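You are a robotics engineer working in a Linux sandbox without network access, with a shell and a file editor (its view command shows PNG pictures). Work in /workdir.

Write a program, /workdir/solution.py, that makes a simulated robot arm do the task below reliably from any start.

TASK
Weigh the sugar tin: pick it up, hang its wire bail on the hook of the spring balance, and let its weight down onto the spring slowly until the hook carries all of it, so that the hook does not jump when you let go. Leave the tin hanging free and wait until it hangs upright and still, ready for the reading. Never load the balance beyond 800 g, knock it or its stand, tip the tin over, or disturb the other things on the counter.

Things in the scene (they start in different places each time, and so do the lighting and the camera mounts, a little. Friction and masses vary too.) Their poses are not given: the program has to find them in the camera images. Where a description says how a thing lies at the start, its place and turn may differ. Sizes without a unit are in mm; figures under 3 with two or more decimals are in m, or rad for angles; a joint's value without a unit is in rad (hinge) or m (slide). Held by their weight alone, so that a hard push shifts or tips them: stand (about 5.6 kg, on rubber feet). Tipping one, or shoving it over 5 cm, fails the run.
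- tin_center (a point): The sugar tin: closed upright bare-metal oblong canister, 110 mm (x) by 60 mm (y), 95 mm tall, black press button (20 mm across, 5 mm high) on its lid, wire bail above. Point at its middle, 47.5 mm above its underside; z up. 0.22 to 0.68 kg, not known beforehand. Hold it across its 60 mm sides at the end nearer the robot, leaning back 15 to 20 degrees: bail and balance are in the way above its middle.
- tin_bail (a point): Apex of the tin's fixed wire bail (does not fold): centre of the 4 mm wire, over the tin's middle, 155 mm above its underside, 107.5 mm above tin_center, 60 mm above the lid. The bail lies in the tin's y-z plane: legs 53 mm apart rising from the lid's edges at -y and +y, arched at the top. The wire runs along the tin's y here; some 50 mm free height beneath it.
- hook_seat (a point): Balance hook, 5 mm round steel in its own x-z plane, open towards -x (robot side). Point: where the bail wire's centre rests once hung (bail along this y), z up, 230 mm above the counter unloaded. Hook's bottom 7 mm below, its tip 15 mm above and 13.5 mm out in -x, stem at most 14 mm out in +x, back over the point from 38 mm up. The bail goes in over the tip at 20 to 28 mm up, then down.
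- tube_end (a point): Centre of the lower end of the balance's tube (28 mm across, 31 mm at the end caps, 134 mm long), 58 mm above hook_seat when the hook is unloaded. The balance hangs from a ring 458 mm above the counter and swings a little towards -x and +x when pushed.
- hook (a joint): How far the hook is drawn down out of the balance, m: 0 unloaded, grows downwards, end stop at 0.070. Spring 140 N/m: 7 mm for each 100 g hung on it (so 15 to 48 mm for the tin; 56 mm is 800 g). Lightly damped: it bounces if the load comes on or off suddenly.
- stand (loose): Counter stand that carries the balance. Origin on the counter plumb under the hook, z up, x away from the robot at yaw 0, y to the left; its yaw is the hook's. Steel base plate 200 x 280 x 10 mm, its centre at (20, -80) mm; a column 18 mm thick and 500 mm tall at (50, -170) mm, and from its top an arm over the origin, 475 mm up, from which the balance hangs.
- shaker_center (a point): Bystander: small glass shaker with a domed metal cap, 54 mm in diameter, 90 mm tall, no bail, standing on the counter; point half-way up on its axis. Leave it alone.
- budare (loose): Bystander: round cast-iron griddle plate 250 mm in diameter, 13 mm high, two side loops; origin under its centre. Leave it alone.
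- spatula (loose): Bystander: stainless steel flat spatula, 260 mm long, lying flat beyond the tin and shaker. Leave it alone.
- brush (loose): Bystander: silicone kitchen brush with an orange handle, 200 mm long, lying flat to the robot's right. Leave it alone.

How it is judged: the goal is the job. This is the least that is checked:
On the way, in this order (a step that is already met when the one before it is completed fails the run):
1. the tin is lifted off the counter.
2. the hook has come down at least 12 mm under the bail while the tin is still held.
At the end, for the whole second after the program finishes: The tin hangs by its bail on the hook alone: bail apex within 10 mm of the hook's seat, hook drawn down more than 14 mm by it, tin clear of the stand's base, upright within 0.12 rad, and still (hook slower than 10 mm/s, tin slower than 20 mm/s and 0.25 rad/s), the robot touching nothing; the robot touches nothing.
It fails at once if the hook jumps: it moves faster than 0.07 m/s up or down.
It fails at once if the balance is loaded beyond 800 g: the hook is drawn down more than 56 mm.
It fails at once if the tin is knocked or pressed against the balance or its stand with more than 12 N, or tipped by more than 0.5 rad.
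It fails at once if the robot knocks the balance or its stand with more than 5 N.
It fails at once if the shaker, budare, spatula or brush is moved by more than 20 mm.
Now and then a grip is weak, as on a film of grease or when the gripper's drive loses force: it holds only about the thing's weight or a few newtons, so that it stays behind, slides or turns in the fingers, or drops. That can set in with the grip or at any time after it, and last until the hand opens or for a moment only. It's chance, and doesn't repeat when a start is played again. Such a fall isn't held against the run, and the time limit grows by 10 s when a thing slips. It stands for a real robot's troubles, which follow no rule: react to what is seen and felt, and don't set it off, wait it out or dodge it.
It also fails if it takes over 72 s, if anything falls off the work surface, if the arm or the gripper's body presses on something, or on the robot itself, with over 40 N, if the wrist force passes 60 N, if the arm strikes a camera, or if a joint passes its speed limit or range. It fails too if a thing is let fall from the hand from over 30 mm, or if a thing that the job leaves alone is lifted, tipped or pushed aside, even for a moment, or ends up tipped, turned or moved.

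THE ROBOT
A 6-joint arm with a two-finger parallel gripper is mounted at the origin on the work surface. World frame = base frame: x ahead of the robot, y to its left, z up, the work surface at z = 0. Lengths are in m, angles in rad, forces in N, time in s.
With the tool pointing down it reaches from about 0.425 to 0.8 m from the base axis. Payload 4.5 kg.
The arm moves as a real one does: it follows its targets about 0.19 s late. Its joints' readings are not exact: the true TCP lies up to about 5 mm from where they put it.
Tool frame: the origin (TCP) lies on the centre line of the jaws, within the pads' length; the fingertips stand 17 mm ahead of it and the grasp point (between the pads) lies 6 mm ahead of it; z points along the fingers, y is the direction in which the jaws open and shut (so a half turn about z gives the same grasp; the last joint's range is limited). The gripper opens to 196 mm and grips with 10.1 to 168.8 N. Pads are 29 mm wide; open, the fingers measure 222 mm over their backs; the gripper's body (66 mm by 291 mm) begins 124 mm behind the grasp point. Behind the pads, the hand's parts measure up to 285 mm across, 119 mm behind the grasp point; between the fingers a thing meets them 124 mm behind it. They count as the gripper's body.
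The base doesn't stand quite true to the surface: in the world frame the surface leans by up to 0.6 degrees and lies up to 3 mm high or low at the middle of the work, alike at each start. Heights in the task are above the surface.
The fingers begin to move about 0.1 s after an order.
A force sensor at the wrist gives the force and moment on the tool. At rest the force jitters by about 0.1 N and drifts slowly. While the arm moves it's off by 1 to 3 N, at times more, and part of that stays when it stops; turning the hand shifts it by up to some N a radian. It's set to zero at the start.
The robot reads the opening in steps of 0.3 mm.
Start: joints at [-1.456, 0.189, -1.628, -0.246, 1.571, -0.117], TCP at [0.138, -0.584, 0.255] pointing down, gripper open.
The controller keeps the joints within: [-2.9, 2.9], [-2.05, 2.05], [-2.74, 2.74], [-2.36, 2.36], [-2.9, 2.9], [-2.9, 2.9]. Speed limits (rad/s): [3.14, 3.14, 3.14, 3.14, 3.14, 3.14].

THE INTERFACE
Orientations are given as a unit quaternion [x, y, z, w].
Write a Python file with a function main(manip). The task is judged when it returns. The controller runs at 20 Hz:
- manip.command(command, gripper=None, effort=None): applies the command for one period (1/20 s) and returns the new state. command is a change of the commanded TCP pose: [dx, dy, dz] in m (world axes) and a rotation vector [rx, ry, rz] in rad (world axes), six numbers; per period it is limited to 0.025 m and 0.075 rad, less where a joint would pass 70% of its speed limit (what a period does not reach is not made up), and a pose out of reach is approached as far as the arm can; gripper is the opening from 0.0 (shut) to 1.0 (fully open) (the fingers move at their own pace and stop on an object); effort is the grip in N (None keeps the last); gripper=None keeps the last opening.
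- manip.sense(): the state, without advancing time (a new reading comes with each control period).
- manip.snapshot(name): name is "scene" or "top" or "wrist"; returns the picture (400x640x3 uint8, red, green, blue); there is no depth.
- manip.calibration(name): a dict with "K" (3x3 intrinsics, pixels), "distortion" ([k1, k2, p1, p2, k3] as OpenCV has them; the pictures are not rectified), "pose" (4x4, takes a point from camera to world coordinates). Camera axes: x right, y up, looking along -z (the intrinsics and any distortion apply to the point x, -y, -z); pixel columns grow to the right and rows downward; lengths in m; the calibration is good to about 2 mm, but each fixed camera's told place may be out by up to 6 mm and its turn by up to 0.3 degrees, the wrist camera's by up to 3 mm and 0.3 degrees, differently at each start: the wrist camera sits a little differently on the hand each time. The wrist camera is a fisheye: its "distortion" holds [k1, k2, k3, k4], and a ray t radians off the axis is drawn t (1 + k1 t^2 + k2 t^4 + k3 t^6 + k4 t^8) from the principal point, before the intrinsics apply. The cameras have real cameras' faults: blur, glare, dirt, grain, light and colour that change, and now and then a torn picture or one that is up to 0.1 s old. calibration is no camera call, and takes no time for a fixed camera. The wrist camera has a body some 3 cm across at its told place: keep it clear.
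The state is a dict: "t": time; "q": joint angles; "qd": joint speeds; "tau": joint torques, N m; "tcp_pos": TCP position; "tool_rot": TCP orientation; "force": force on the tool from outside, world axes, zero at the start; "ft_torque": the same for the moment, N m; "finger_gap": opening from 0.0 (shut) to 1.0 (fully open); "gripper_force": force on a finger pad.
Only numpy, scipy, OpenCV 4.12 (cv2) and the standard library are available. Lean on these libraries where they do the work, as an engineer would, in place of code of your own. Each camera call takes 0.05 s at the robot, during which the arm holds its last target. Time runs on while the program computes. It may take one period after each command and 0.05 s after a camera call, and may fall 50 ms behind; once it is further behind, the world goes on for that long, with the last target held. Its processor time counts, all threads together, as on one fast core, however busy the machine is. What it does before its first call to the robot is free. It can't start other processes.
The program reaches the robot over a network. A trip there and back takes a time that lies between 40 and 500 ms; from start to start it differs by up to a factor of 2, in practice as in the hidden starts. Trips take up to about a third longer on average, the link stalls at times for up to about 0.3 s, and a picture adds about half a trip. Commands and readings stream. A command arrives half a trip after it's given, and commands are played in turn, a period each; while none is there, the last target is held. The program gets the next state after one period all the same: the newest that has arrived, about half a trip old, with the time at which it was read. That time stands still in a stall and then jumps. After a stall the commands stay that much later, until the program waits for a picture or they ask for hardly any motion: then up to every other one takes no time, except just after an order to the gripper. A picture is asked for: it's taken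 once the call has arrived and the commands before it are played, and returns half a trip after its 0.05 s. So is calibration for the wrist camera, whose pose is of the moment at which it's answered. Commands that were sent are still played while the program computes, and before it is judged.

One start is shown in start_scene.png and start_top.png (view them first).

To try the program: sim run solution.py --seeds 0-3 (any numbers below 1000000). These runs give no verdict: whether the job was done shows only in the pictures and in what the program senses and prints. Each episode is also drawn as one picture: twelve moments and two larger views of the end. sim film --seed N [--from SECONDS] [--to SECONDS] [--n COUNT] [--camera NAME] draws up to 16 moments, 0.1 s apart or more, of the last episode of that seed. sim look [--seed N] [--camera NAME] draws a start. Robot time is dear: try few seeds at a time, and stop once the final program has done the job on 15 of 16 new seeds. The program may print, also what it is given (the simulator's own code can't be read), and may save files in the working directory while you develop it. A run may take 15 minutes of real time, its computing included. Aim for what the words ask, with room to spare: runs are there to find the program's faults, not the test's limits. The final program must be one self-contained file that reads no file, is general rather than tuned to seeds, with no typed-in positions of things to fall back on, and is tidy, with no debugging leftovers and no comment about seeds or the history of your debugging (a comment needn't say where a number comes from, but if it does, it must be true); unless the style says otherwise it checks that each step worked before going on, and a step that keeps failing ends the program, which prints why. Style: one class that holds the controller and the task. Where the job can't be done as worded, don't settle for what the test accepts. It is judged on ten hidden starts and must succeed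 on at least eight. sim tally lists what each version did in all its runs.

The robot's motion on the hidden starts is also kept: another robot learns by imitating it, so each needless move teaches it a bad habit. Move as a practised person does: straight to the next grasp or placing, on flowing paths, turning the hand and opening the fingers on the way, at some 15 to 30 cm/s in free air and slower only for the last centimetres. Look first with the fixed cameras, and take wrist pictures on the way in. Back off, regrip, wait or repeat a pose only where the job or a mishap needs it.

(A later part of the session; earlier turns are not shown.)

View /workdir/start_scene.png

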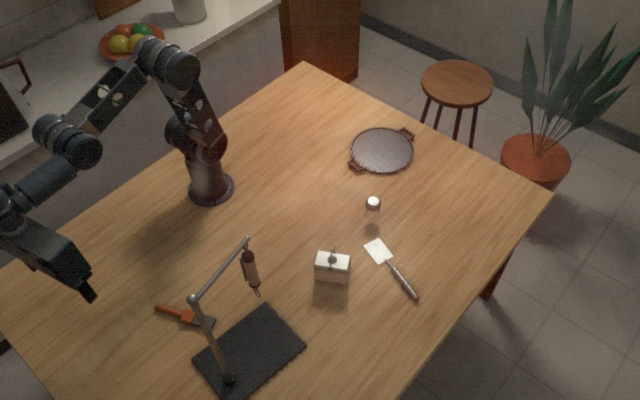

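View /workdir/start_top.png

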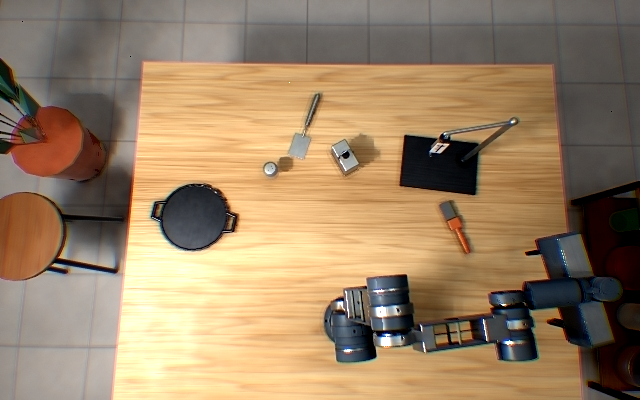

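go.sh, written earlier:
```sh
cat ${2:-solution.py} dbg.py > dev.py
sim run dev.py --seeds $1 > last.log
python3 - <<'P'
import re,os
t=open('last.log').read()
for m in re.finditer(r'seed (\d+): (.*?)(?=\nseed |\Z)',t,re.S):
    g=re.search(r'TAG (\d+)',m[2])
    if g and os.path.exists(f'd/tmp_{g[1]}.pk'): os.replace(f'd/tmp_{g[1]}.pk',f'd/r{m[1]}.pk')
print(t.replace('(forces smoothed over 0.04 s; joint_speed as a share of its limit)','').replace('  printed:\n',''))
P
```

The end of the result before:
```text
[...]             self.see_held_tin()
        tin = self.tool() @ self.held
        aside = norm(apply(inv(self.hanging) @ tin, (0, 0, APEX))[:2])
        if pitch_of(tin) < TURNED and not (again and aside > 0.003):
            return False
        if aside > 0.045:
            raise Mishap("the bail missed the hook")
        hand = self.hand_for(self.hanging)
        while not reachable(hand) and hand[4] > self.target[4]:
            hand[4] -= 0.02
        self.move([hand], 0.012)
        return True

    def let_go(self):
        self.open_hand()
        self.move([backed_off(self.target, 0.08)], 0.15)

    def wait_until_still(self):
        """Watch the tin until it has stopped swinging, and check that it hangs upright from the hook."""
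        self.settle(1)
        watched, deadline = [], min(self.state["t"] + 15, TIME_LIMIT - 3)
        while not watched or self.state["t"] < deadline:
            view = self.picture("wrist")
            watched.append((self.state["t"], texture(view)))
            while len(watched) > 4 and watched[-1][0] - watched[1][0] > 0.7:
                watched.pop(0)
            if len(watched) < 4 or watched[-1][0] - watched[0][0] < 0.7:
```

```bash
cd /workdir && sed -n 900,980p solution.py
```

```bash
cd /workdir && sim run solution.py --seeds 400-407 2>&1 | tail -60
```

```text
            if len(watched) < 4 or watched[-1][0] - watched[0][0] < 0.7:
                continue
            if motion([grey for _, grey in watched], draw_model(view, tin_near, self.hanging)[1]) > 0.5:
                continue
            tin = fit_tin(view, [self.hanging], 0.010, (0.01, 0.01, 0.005, 0.05, 0.05, 0.1))
            if tin is not None and tilt_of(tin) < 0.12:
                return
        raise Failure("the tin is not seen to hang upright and still")

    # ------------------------------------------------------------ mishaps

    def set_down(self):
        """Stand a tin that has slipped in the fingers on the counter, rolling it off its low edge if need be."""
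        with suppress(Mishap):
            self.see_held_tin()
        tin = self.tool() @ self.held
        pitch, pads = max(pitch_of(tin), 0.0), apply(inv(self.held), (0, 0, GRASP_AHEAD))
        spot, travel = self.tin, norm(self.target[:2] - apply(self.tin, pads)[:2]) > 0.02
        if travel:
            spot = self.free_spot(upright((*tin[:2, 3], self.tin[2, 3]), yaw_of(tin)), 0.24)
        roll = np.array([np.r_[apply(pitched(spot, angle, (TIN_LENGTH / 2, 0, 0)), pads), self.target[3:]]
                         for angle in np.linspace(pitch, 0, 4)])
        roll[:, 2] = np.minimum(roll[:, 2], self.target[2])
        touch = moved(roll[0], (0, 0, 0.004))
        if travel:
            over = np.r_[touch[:2], max(self.target[2], touch[2] + 0.03), touch[3:]]
            clear = moved(self.target, -0.05 * self.stand[:3, 0] * (self.room(self.target)[0] < 0.04))
            self.move(self.route([clear], [over, over, touch]), 0.15, stop=self.dropped)
        elif self.target[2] > touch[2]:
            self.move([touch], 0.08, stop=self.dropped)
        if not self.dropped():
            self.hold(0.15, effort=LIGHT_GRIP)
            self.move(roll, 0.03, 0.3, stop=lambda: self.load()[0] < -10)
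            self.hold(0.25)
            self.tin = spot

    def recover(self):
        """Get the tin standing on the counter, the open hand clear of it, and its place known."""
        self.settle(1)
        if self.held is not None and not self.dropped():
            self.set_down()
        lost = self.held is None or self.dropped()
        self.open_hand()
        if self.target[2] < LID + 0.03 or self.room(self.target)[0] < 0.04:
            self.move([backed_off(self.target, LOOK_BACK)], 0.15)
        if lost:
            self.hold(0.5)
            if not self.find_tin(self.fixed_views()):
                raise Failure("the tin is lost, or no longer stands upright")

    def run(self):
        self.survey()
        for attempts_left in (3, 2, 1, 0):
            try:
                self.reach()
                self.pick_up()
                self.carry()
                empty = self.hook_on()
                self.let_down(empty)
                self.hand_over(empty)
                break
            except Mishap as mishap:
                print(f"Mishap: {mishap}.")
                self.recover()
                if not attempts_left:
                    raise Failure(f"after four attempts, {mishap}") from None
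        self.let_go()
        self.wait_until_still()
        print(f"The tin hangs still on the balance; it weighs about {self.moment / LEVER / 9.81 * 1000:.0f} g.")


def main(manip):
    try:
        TinWeigher(manip).run()
    except Failure as failure:
        print(f"Stopped: {failure}.")
```

```text
seed 400: ran (19.75 s, 0.97 s of it while the program computed)
  peaks (forces smoothed over 0.04 s; joint_speed as a share of its limit): {'wrist_N': 7.14, 'joint_speed': 0.37}
  printed:
    The tin hangs still on the balance; it weighs about 603 g.
seed 401: ran (27.8 s, 1.32 s of it while the program computed)
  peaks (forces smoothed over 0.04 s; joint_speed as a share of its limit): {'wrist_N': 10.32, 'joint_speed': 0.26}
  printed:
    Mishap: the tin turned in the fingers.
    The tin hangs still on the balance; it weighs about 414 g.
seed 402: ran (20.77 s, 0.98 s of it while the program computed)
  peaks (forces smoothed over 0.04 s; joint_speed as a share of its limit): {'wrist_N': 4.64, 'joint_speed': 0.29}
  printed:
    The tin hangs still on the balance; it weighs about 331 g.
seed 403: ran (21.78 s, 1.28 s of it while the program computed)
  peaks (forces smoothed over 0.04 s; joint_speed as a share of its limit): {'wrist_N': 7.09, 'joint_speed': 0.3}
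  printed:
    The tin hangs still on the balance; it weighs about 564 g.
seed 404: ran (21.25 s, 0.98 s of it while the program computed)
  peaks (forces smoothed over 0.04 s; joint_speed as a share of its limit): {'wrist_N': 8.22, 'joint_speed': 0.32}
  printed:
    The tin hangs still on the balance; it weighs about 673 g.
seed 405: ran (20.88 s, 0.97 s of it while the program computed)
  peaks (forces smoothed over 0.04 s; joint_speed as a share of its limit): {'wrist_N': 4.97, 'joint_speed': 0.36}
  printed:
    The tin hangs still on the balance; it weighs about 373 g.
seed 406: ran (20.58 s, 0.97 s of it while the program computed)
  peaks (forces smoothed over 0.04 s; joint_speed as a share of its limit): {'wrist_N': 5.29, 'joint_speed': 0.32}
  printed:
    The tin hangs still on the balance; it weighs about 398 g.
seed 407: ran (29.46 s, 1.45 s of it while the program computed)
  peaks (forces smoothed over 0.04 s; joint_speed as a share of its limit): {'wrist_N': 7.56, 'joint_speed': 0.33}
  printed:
    Mishap: the grip gave way.
    The tin hangs still on the balance; it weighs about 623 g.
seed 400 drawn, picture: /workdir/pics/film_95_400.png
seed 401 drawn, picture: /workdir/pics/film_95_401.png
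seed 402 drawn, picture: /workdir/pics/film_95_402.png
seed 403 drawn, picture: /workdir/pics/film_95_403.png
seed 404 drawn, picture: /workdir/pics/film_95_404.png
seed 405 drawn, picture: /workdir/pics/film_95_405.png
seed 406 drawn, picture: /workdir/pics/film_95_406.png
seed 407 drawn, picture: /workdir/pics/film_95_407.png
8 run
```

```bash
cd /workdir && sim run solution.py --seeds 408-415 2>&1 | tail -60; sim tally | tail -3
```

View /workdir/pics/film_95_401.png

View /workdir/pics/film_95_407.png

```text
seed 408: ran (31.22 s, 1.58 s of it while the program computed)
  peaks (forces smoothed over 0.04 s; joint_speed as a share of its limit): {'wrist_N': 22.83, 'joint_speed': 0.4}
  printed:
    Mishap: the grip gave way.
    The tin hangs still on the balance; it weighs about 355 g.
seed 409: ran (22.08 s, 0.92 s of it while the program computed)
  peaks (forces smoothed over 0.04 s; joint_speed as a share of its limit): {'wrist_N': 4.31, 'joint_speed': 0.29}
  printed:
    The tin hangs still on the balance; it weighs about 319 g.
seed 410: ran (26.52 s, 1.25 s of it while the program computed)
  peaks (forces smoothed over 0.04 s; joint_speed as a share of its limit): {'wrist_N': 7.58, 'joint_speed': 0.38}
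  printed:
    The tin hangs still on the balance; it weighs about 647 g.
seed 411: ran (20.39 s, 1.0 s of it while the program computed)
  peaks (forces smoothed over 0.04 s; joint_speed as a share of its limit): {'wrist_N': 3.87, 'joint_speed': 0.26}
  printed:
    The tin hangs still on the balance; it weighs about 284 g.
seed 412: ran (22.36 s, 1.01 s of it while the program computed)
  peaks (forces smoothed over 0.04 s; joint_speed as a share of its limit): {'wrist_N': 4.94, 'joint_speed': 0.29}
  printed:
    The tin hangs still on the balance; it weighs about 249 g.
seed 413: ran (28.84 s, 1.27 s of it while the program computed)
  peaks (forces smoothed over 0.04 s; joint_speed as a share of its limit): {'wrist_N': 11.64, 'joint_speed': 0.28}
  printed:
    Mishap: the tin turned in the fingers.
    The tin hangs still on the balance; it weighs about 437 g.
seed 414: stopped at 7.73 s: the force at the wrist passed 60 N (7.73 s, 0.75 s of it while the program computed)
  peaks (forces smoothed over 0.04 s; joint_speed as a share of its limit): {'wrist_N': 61.21, 'joint_speed': 0.25}
seed 415: ran (22.87 s, 0.93 s of it while the program computed)
  peaks (forces smoothed over 0.04 s; joint_speed as a share of its limit): {'wrist_N': 7.74, 'joint_speed': 0.27}
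  printed:
    The tin hangs still on the balance; it weighs about 639 g.
seed 408 drawn, picture: /workdir/pics/film_103_408.png
seed 409 drawn, picture: /workdir/pics/film_103_409.png
seed 410 drawn, picture: /workdir/pics/film_103_410.png
seed 411 drawn, picture: /workdir/pics/film_103_411.png
seed 412 drawn, picture: /workdir/pics/film_103_412.png
seed 413 drawn, picture: /workdir/pics/film_103_413.png
seed 414 drawn, picture: /workdir/pics/film_103_414.png
seed 415 drawn, picture: /workdir/pics/film_103_415.png
8 run
version 20, dev.py: 1 runs, on seeds 305; peak wrist force 7 N, highest fall 0 mm, largest shift of a thing to be left alone 0 mm
version 21, dev.py: 2 runs, on seeds 22,104; peak wrist force 6 N, highest fall 0 mm, largest shift of a thing to be left alone 0 mm
version 22, solution.py as it stands: 16 runs, on seeds 400-415; peak wrist force 61 N, highest fall 0 mm, largest shift of a thing to be left alone 0 mm
```

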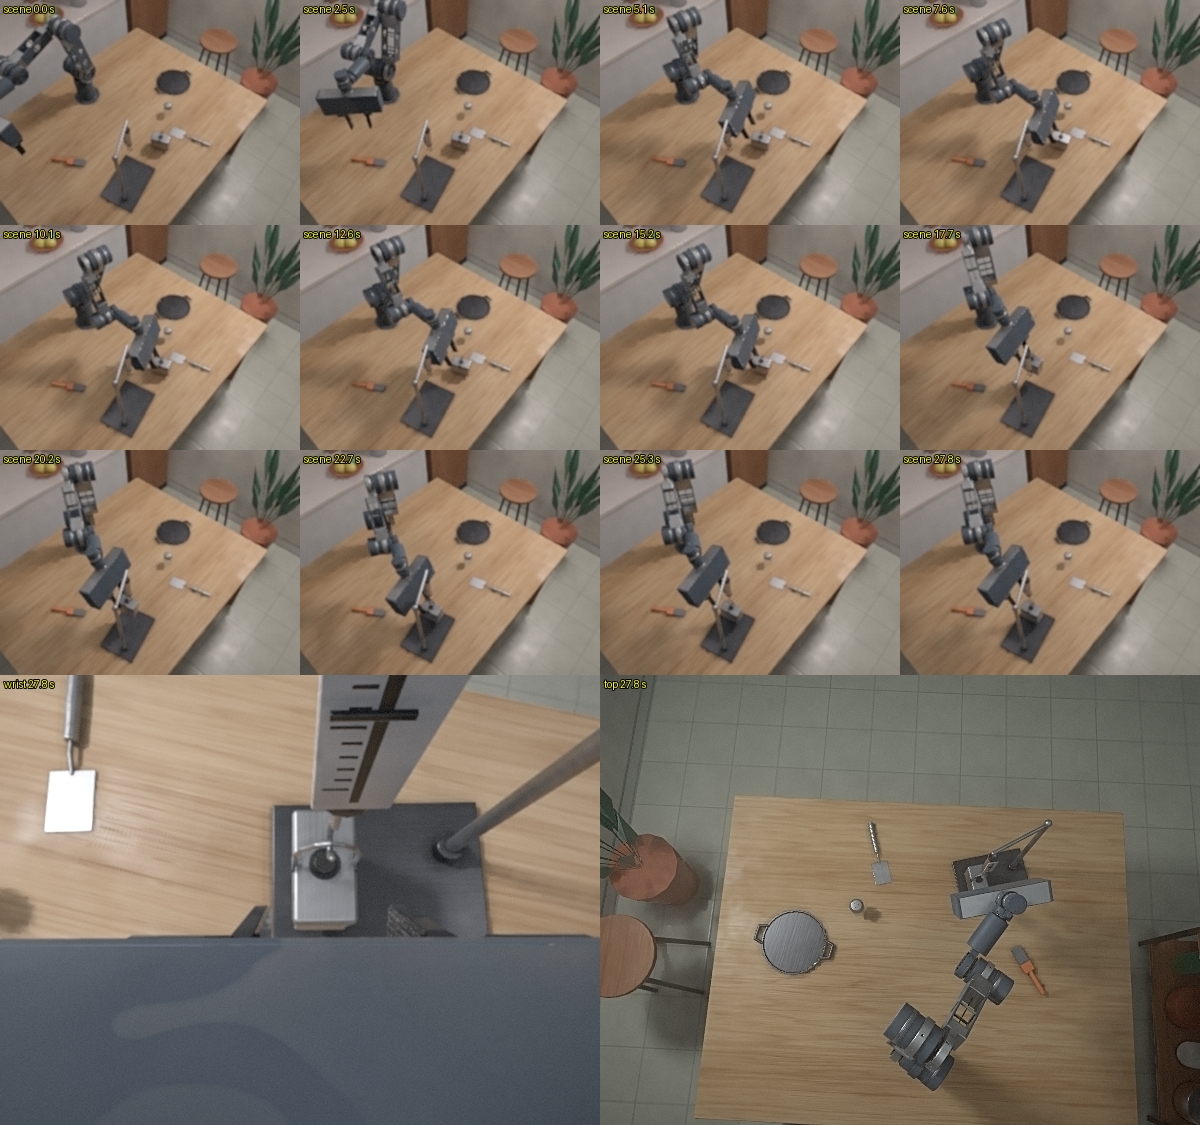

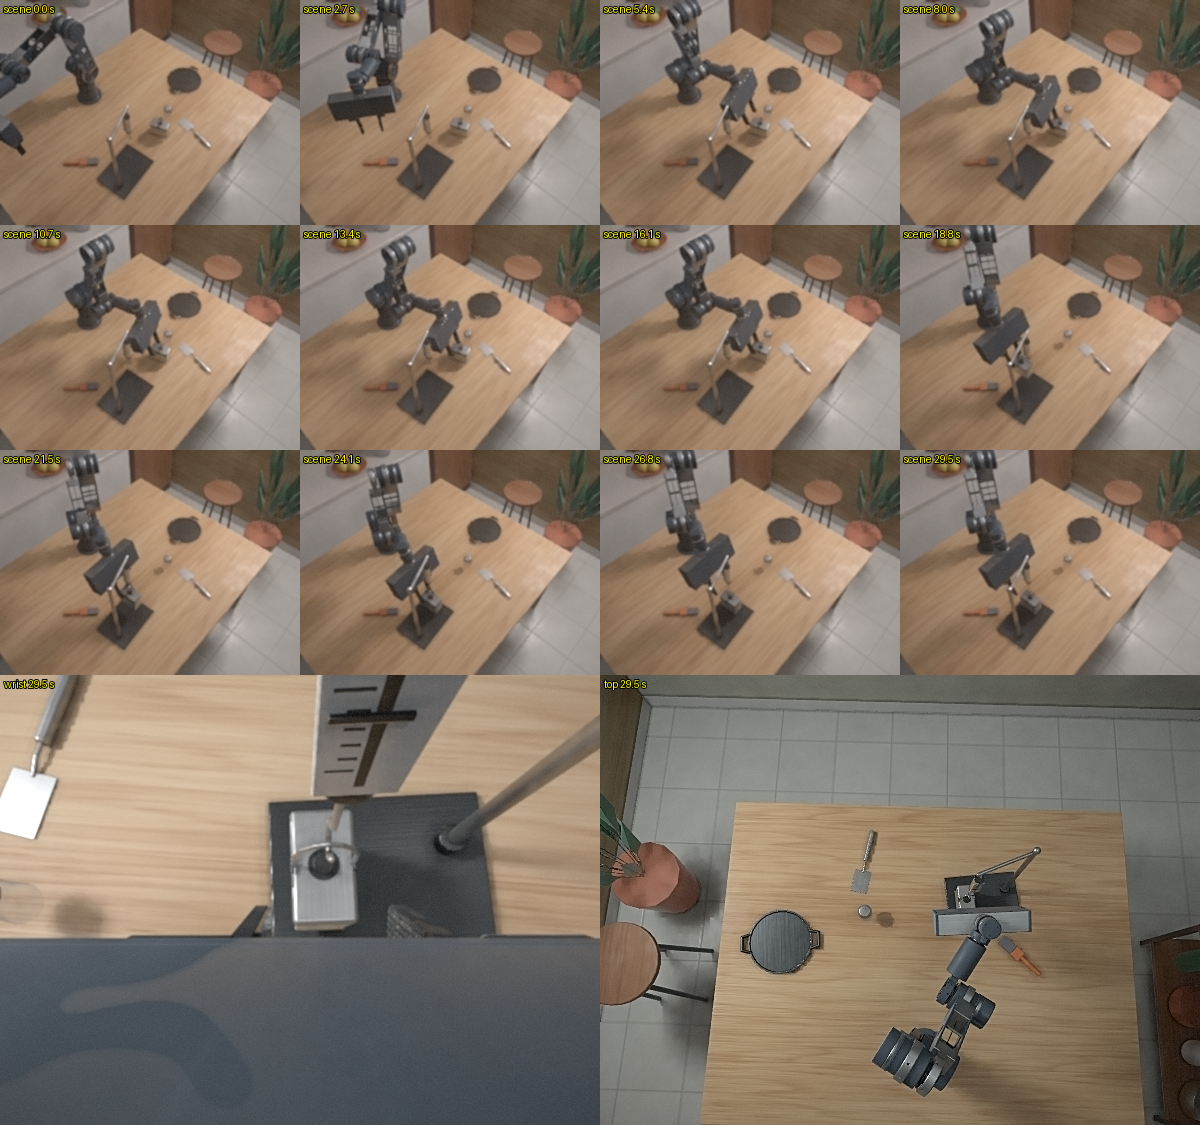

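View /workdir/pics/film_103_414.png

```bash
cd /workdir && sim film --seed 414 --from 5.5 --to 7.73 --n 12 --camera wrist; sim film --seed 414 --from 5.5 --to 7.73 --n 12 --camera scene; cat dbg.py; cat go.sh; cat an.py
```

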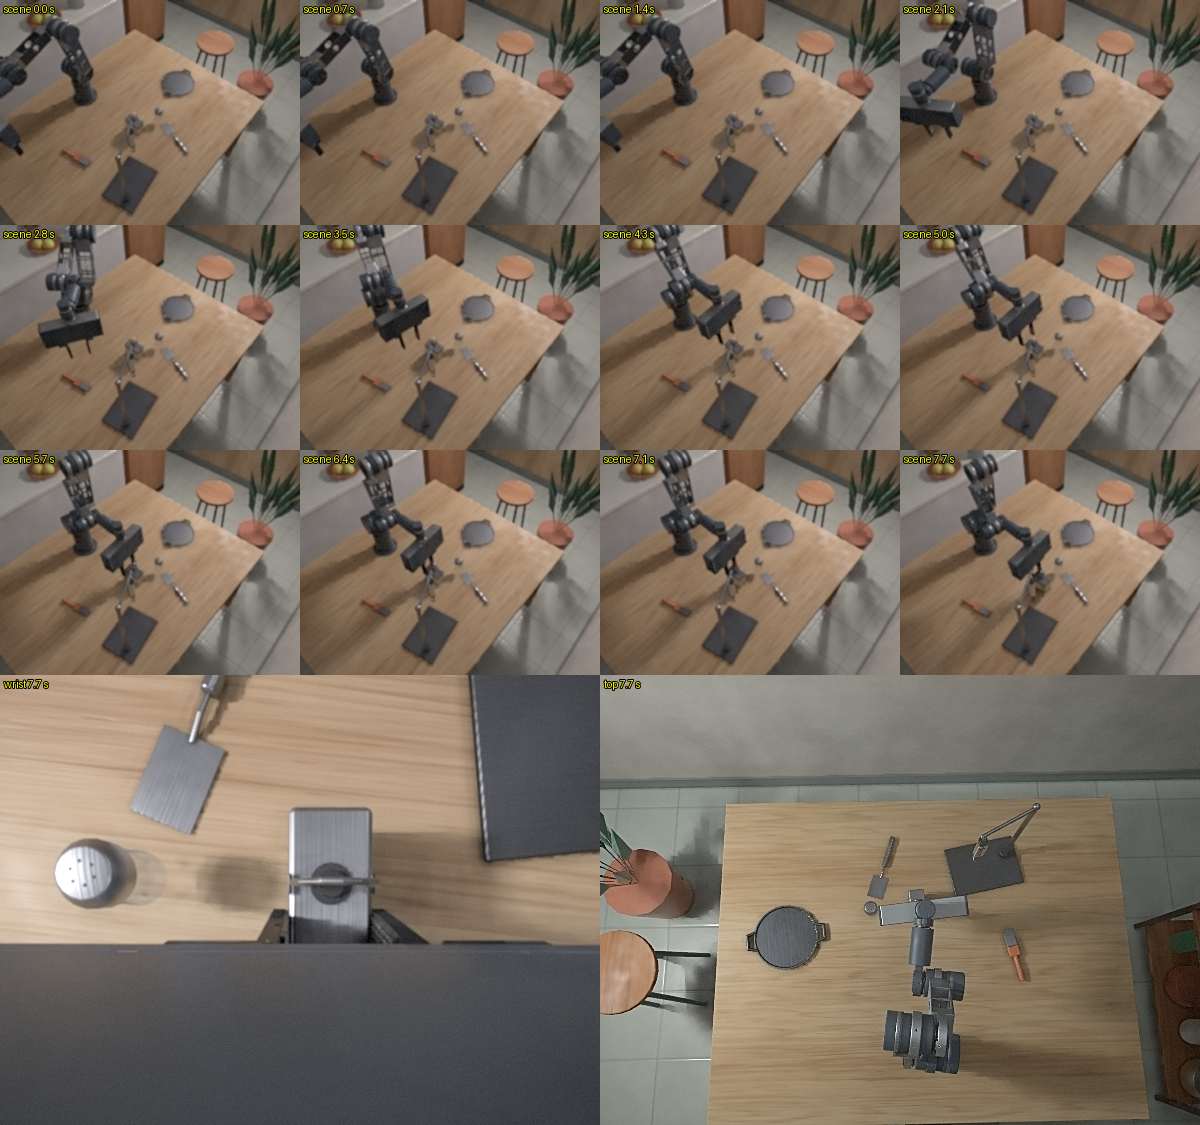

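```text
picture: /workdir/pics/part_5_414.png
picture: /workdir/pics/part_6_414.png

import pickle as _pk, traceback as _tb
INJ=None; MASK=False
class _Rec:
    def __init__(s,m): s.m=m; s.log=[]; s.pics=[]; s.w=None; s.ev=[]; s.cal={}; s.fits=[]
    def sense(s): return s.m.sense()
    def calibration(s,n): s.cal[n]=s.m.calibration(n); return s.cal[n]
    def snapshot(s,n):
        im=s.m.snapshot(n); s.pics.append((n,im,s.m.sense(),s.ev[-1][0] if s.ev else '')); return im
    def command(s,c,gripper=None,effort=None):
        if INJ: gripper,effort=INJ(s,gripper,effort)
        st=s.m.command(c,gripper=gripper,effort=effort); st=dict(st,gripper_force=90.) if MASK and st['finger_gap']<.32 else st; s.log.append((s.w.target.copy(),st,gripper,effort)); return st
def main(manip):
    global fit
    r=_Rec(manip); w=TinWeigher(r); r.w=w
    _fit=fit
    def fit(view,model,*a,**k):
        T=_fit(view,model,*a,**k); q=agreement(view,tin_near,T)+agreement(view,bail_near,T) if model is tin_near else agreement(view,balance_near if model.__name__=='whole' else model,T); r.fits.append((len(r.pics)-1,model.__name__,T,q,a[0])); return T
    def wrap(n):
        f=getattr(w,n)
        def g(*a,**k):
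            r.ev.append((n,w.state['t'],len(r.log)))
            try: return f(*a,**k)
            except Mishap as e:
                if not hasattr(e,'seen'): e.seen=1; print('MISHAP',n,'%.1f'%w.state['t'],e)
                raise
        setattr(w,n,g)
    for n in 'survey reach draw_out pick_up carry hook_on let_down hand_over let_go wait_until_still recover set_down right_on_hook'.split():
        if hasattr(w,n): wrap(n)
    try: w.run()
    except (Failure,Mishap) as e: print('STOP',e)
    except BaseException: print(_tb.format_exc()[-600:])
    finally:
        tag='%08d'%(abs(r.cal['top']['pose'][0,3])*1e8%1e8)
        _pk.dump(dict(log=r.log,pics=r.pics,ev=r.ev,cal=r.cal,fits=r.fits,w={k:v for k,v in vars(w).items() if isinstance(v,(np.ndarray,float))}),open('d/tmp_%s.pk'%tag,'wb'))
        print('TAG',tag,' '.join('%s@%.1f'%e[:2] for e in r.ev))
cat solution.py dbg.py $2 > dev.py
sim run dev.py --seeds $1 > last.log
python3 - <<'P'
import re,os
t=open('last.log').read()
for m in re.finditer(r'seed (\d+): (.*?)(?=\nseed |\Z)',t,re.S):
    g=re.search(r'TAG (\d+)',m[2])
    if g and os.path.exists(f'd/tmp_{g[1]}.pk'): os.replace(f'd/tmp_{g[1]}.pk',f'd/r{m[1]}.pk')
print(t.replace('(forces smoothed over 0.04 s; joint_speed as a share of its limit)','').replace('  printed:\n',''))
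P
from solution import *
import pickle,sys
np.set_printoptions(precision=2,suppress=True,linewidth=200)
def show(T): return np.r_[T[:3,3]*1e3,Rotation.from_matrix(T[:3,:3]).as_euler('xyz',degrees=True)]
def tl(s): return pose(s['tcp_pos'],Rotation.from_quat(s['tool_rot']).as_rotvec())
def load(n): return pickle.load(open(f'd/r{n}.pk','rb'))
def trace(d,t0,t1,k=1):
    for tg,s,g,e in d['log'][::k]:
        if t0<=s['t']<=t1:
            T=tl(s);h=hand_pose(T);Rz=upright((0,0,0),h[3])[:3,:3]
            print('%.2f'%s['t'],(h[:3]*1e3).round(1),'%.1f'%(tg[2]*1e3),s['force']@Rz,(s['ft_torque']@Rz*100).round(1),'gap %.1f gf %.1f'%(s['finger_gap']*196,s['gripper_force']))
def fits(d):
    for i,n,T,q,_ in d['fits']:
        print('%.2f'%d['pics'][i][2]['t'],d['pics'][i][3],n,'%.2f'%q,show(T),apply(T,(0,0,APEX if n=='tin_near' else SEAT))*1e3)
if __name__=='__main__':
    d=load(sys.argv[1]);fits(d)
    if len(sys.argv)>2: trace(d,*map(float,sys.argv[2:4]),int(sys.argv[4]))
```

View /workdir/pics/part_5_414.png

View /workdir/pics/part_6_414.png

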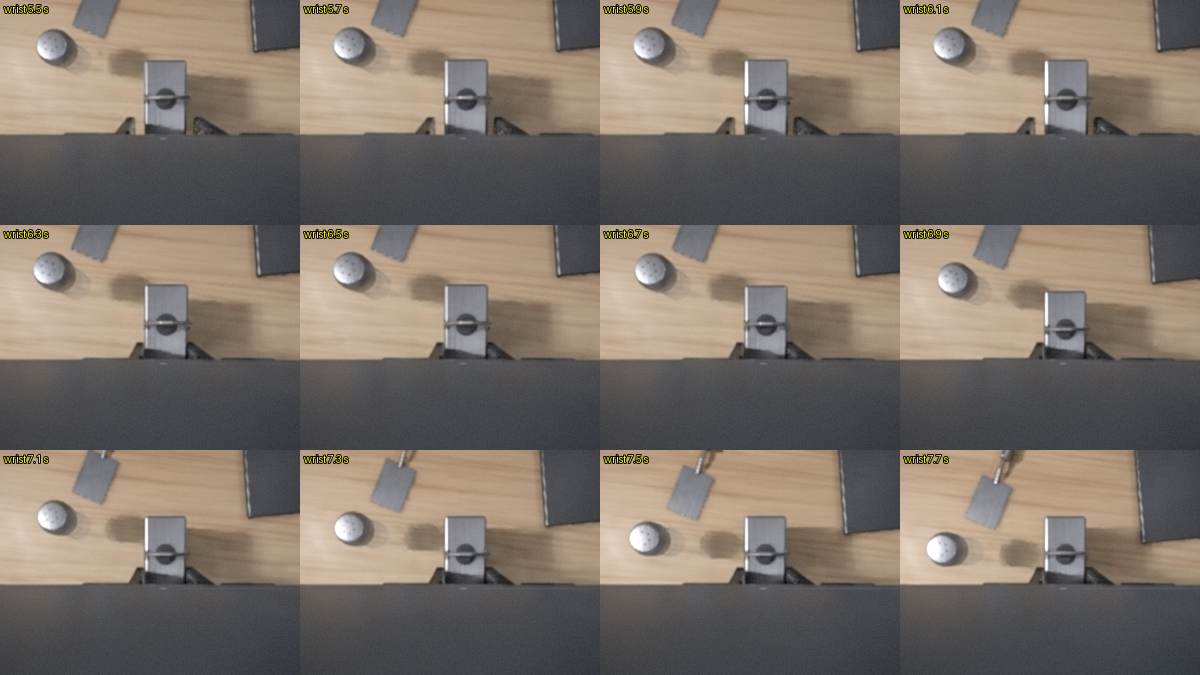

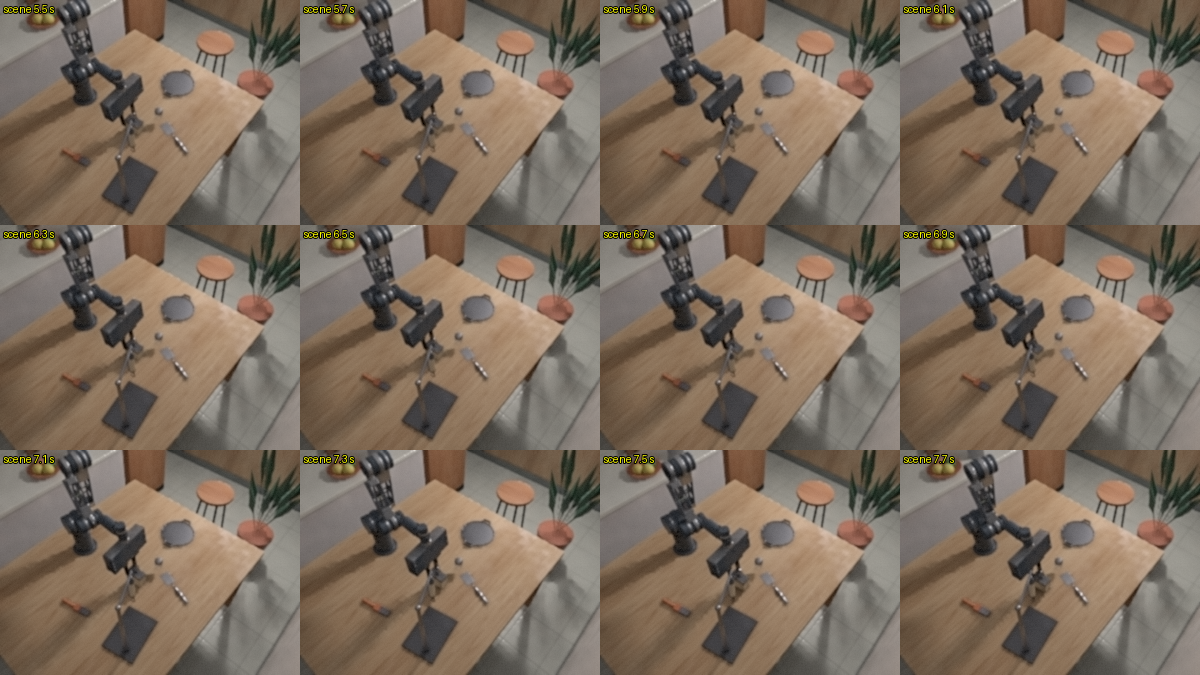

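View /workdir/pics/film_103_408.png

```bash
cd /workdir && cp solution.py d/v22.py; ls inj*; tail -n 20 inj*.py; sim film --seed 408 --from 6 --to 18 --n 16 --camera wrist
```

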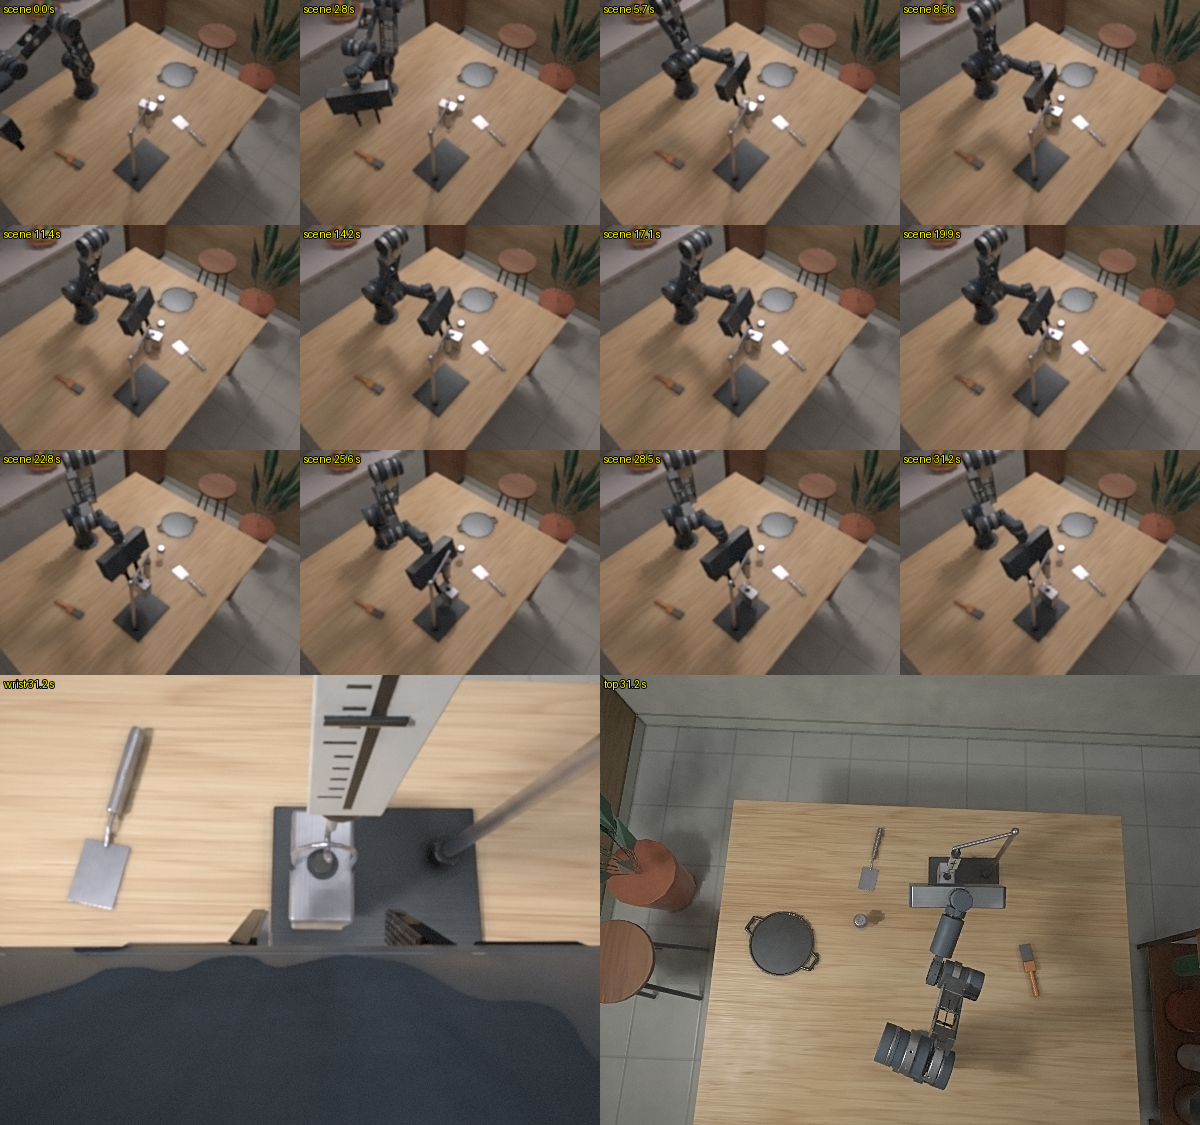

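```text
inj1.py
inj2.py
inj3.py
inj4.py
inj5.py
inj6.py
inj7.py
==> inj1.py <==

def INJ(s,g,e):
    # weakest grip from the first pick-up until the hand opens
    names=[x[0] for x in s.ev]
    if names.count('pick_up')==1 and names[-1] in('pick_up','carry','hook_on','recover','set_down') and g in (None,0.0): return g,10.1
    return g,e

==> inj2.py <==

MASK=False
def INJ(s,g,e):
    ev=[x for x in s.ev if x[0]=='carry']
    if len(ev)==1:
        k=len(s.log)-ev[0][2]
        if 32<=k<35: return 0.0,10.1
        if k==35: return 0.0,90.
    return g,e

==> inj3.py <==

MASK=True
def INJ(s,g,e):
    ev=[x for x in s.ev if x[0]=='carry']
    if len(ev)==1:
        k=len(s.log)-ev[0][2]
        if 40<=k<44: return 0.0,10.1
        if k==44: return 0.0,90.
    return g,e

==> inj4.py <==

MASK=True
def INJ(s,g,e):
    ev=[x for x in s.ev if x[0]=='let_down']
    if len(ev)==1:
        k=len(s.log)-ev[0][2]
        if 42<=k<50: return 0.0,10.1
        if k==50: return 0.0,90.
    return g,e

==> inj5.py <==

def INJ(s,g,e):
    names=[x[0] for x in s.ev]
    # jaws never bear on the tin in the draw-out and in the first pick-up; it is dropped early in the first carry
    if g==0.0 and ((names[-1]=='draw_out' and names.count('draw_out')==1) or (names[-1]=='pick_up' and names.count('pick_up')==1)): return .312,e
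    ev=[x for x in s.ev if x[0]=='carry']
    if len(ev)==1 and names[-1]=='carry' and len(s.log)-ev[0][2]==0: s.t=1; return .33,e
    if len(ev)==1 and names[-1]=='carry' and len(s.log)-ev[0][2]==14: return 0.,e
    return g,e

==> inj6.py <==

TIME_LIMIT=27

==> inj7.py <==

MASK=True
def INJ(s,g,e):
    ev=[x for x in s.ev if x[0]=='let_down']
    if len(ev)==1:
        k=len(s.log)-ev[0][2]
        if 0<=k<9: return 0.0,10.1
        if k==9: return 0.0,90.
    return g,e
picture: /workdir/pics/part_7_408.png
```

View /workdir/pics/part_7_408.png

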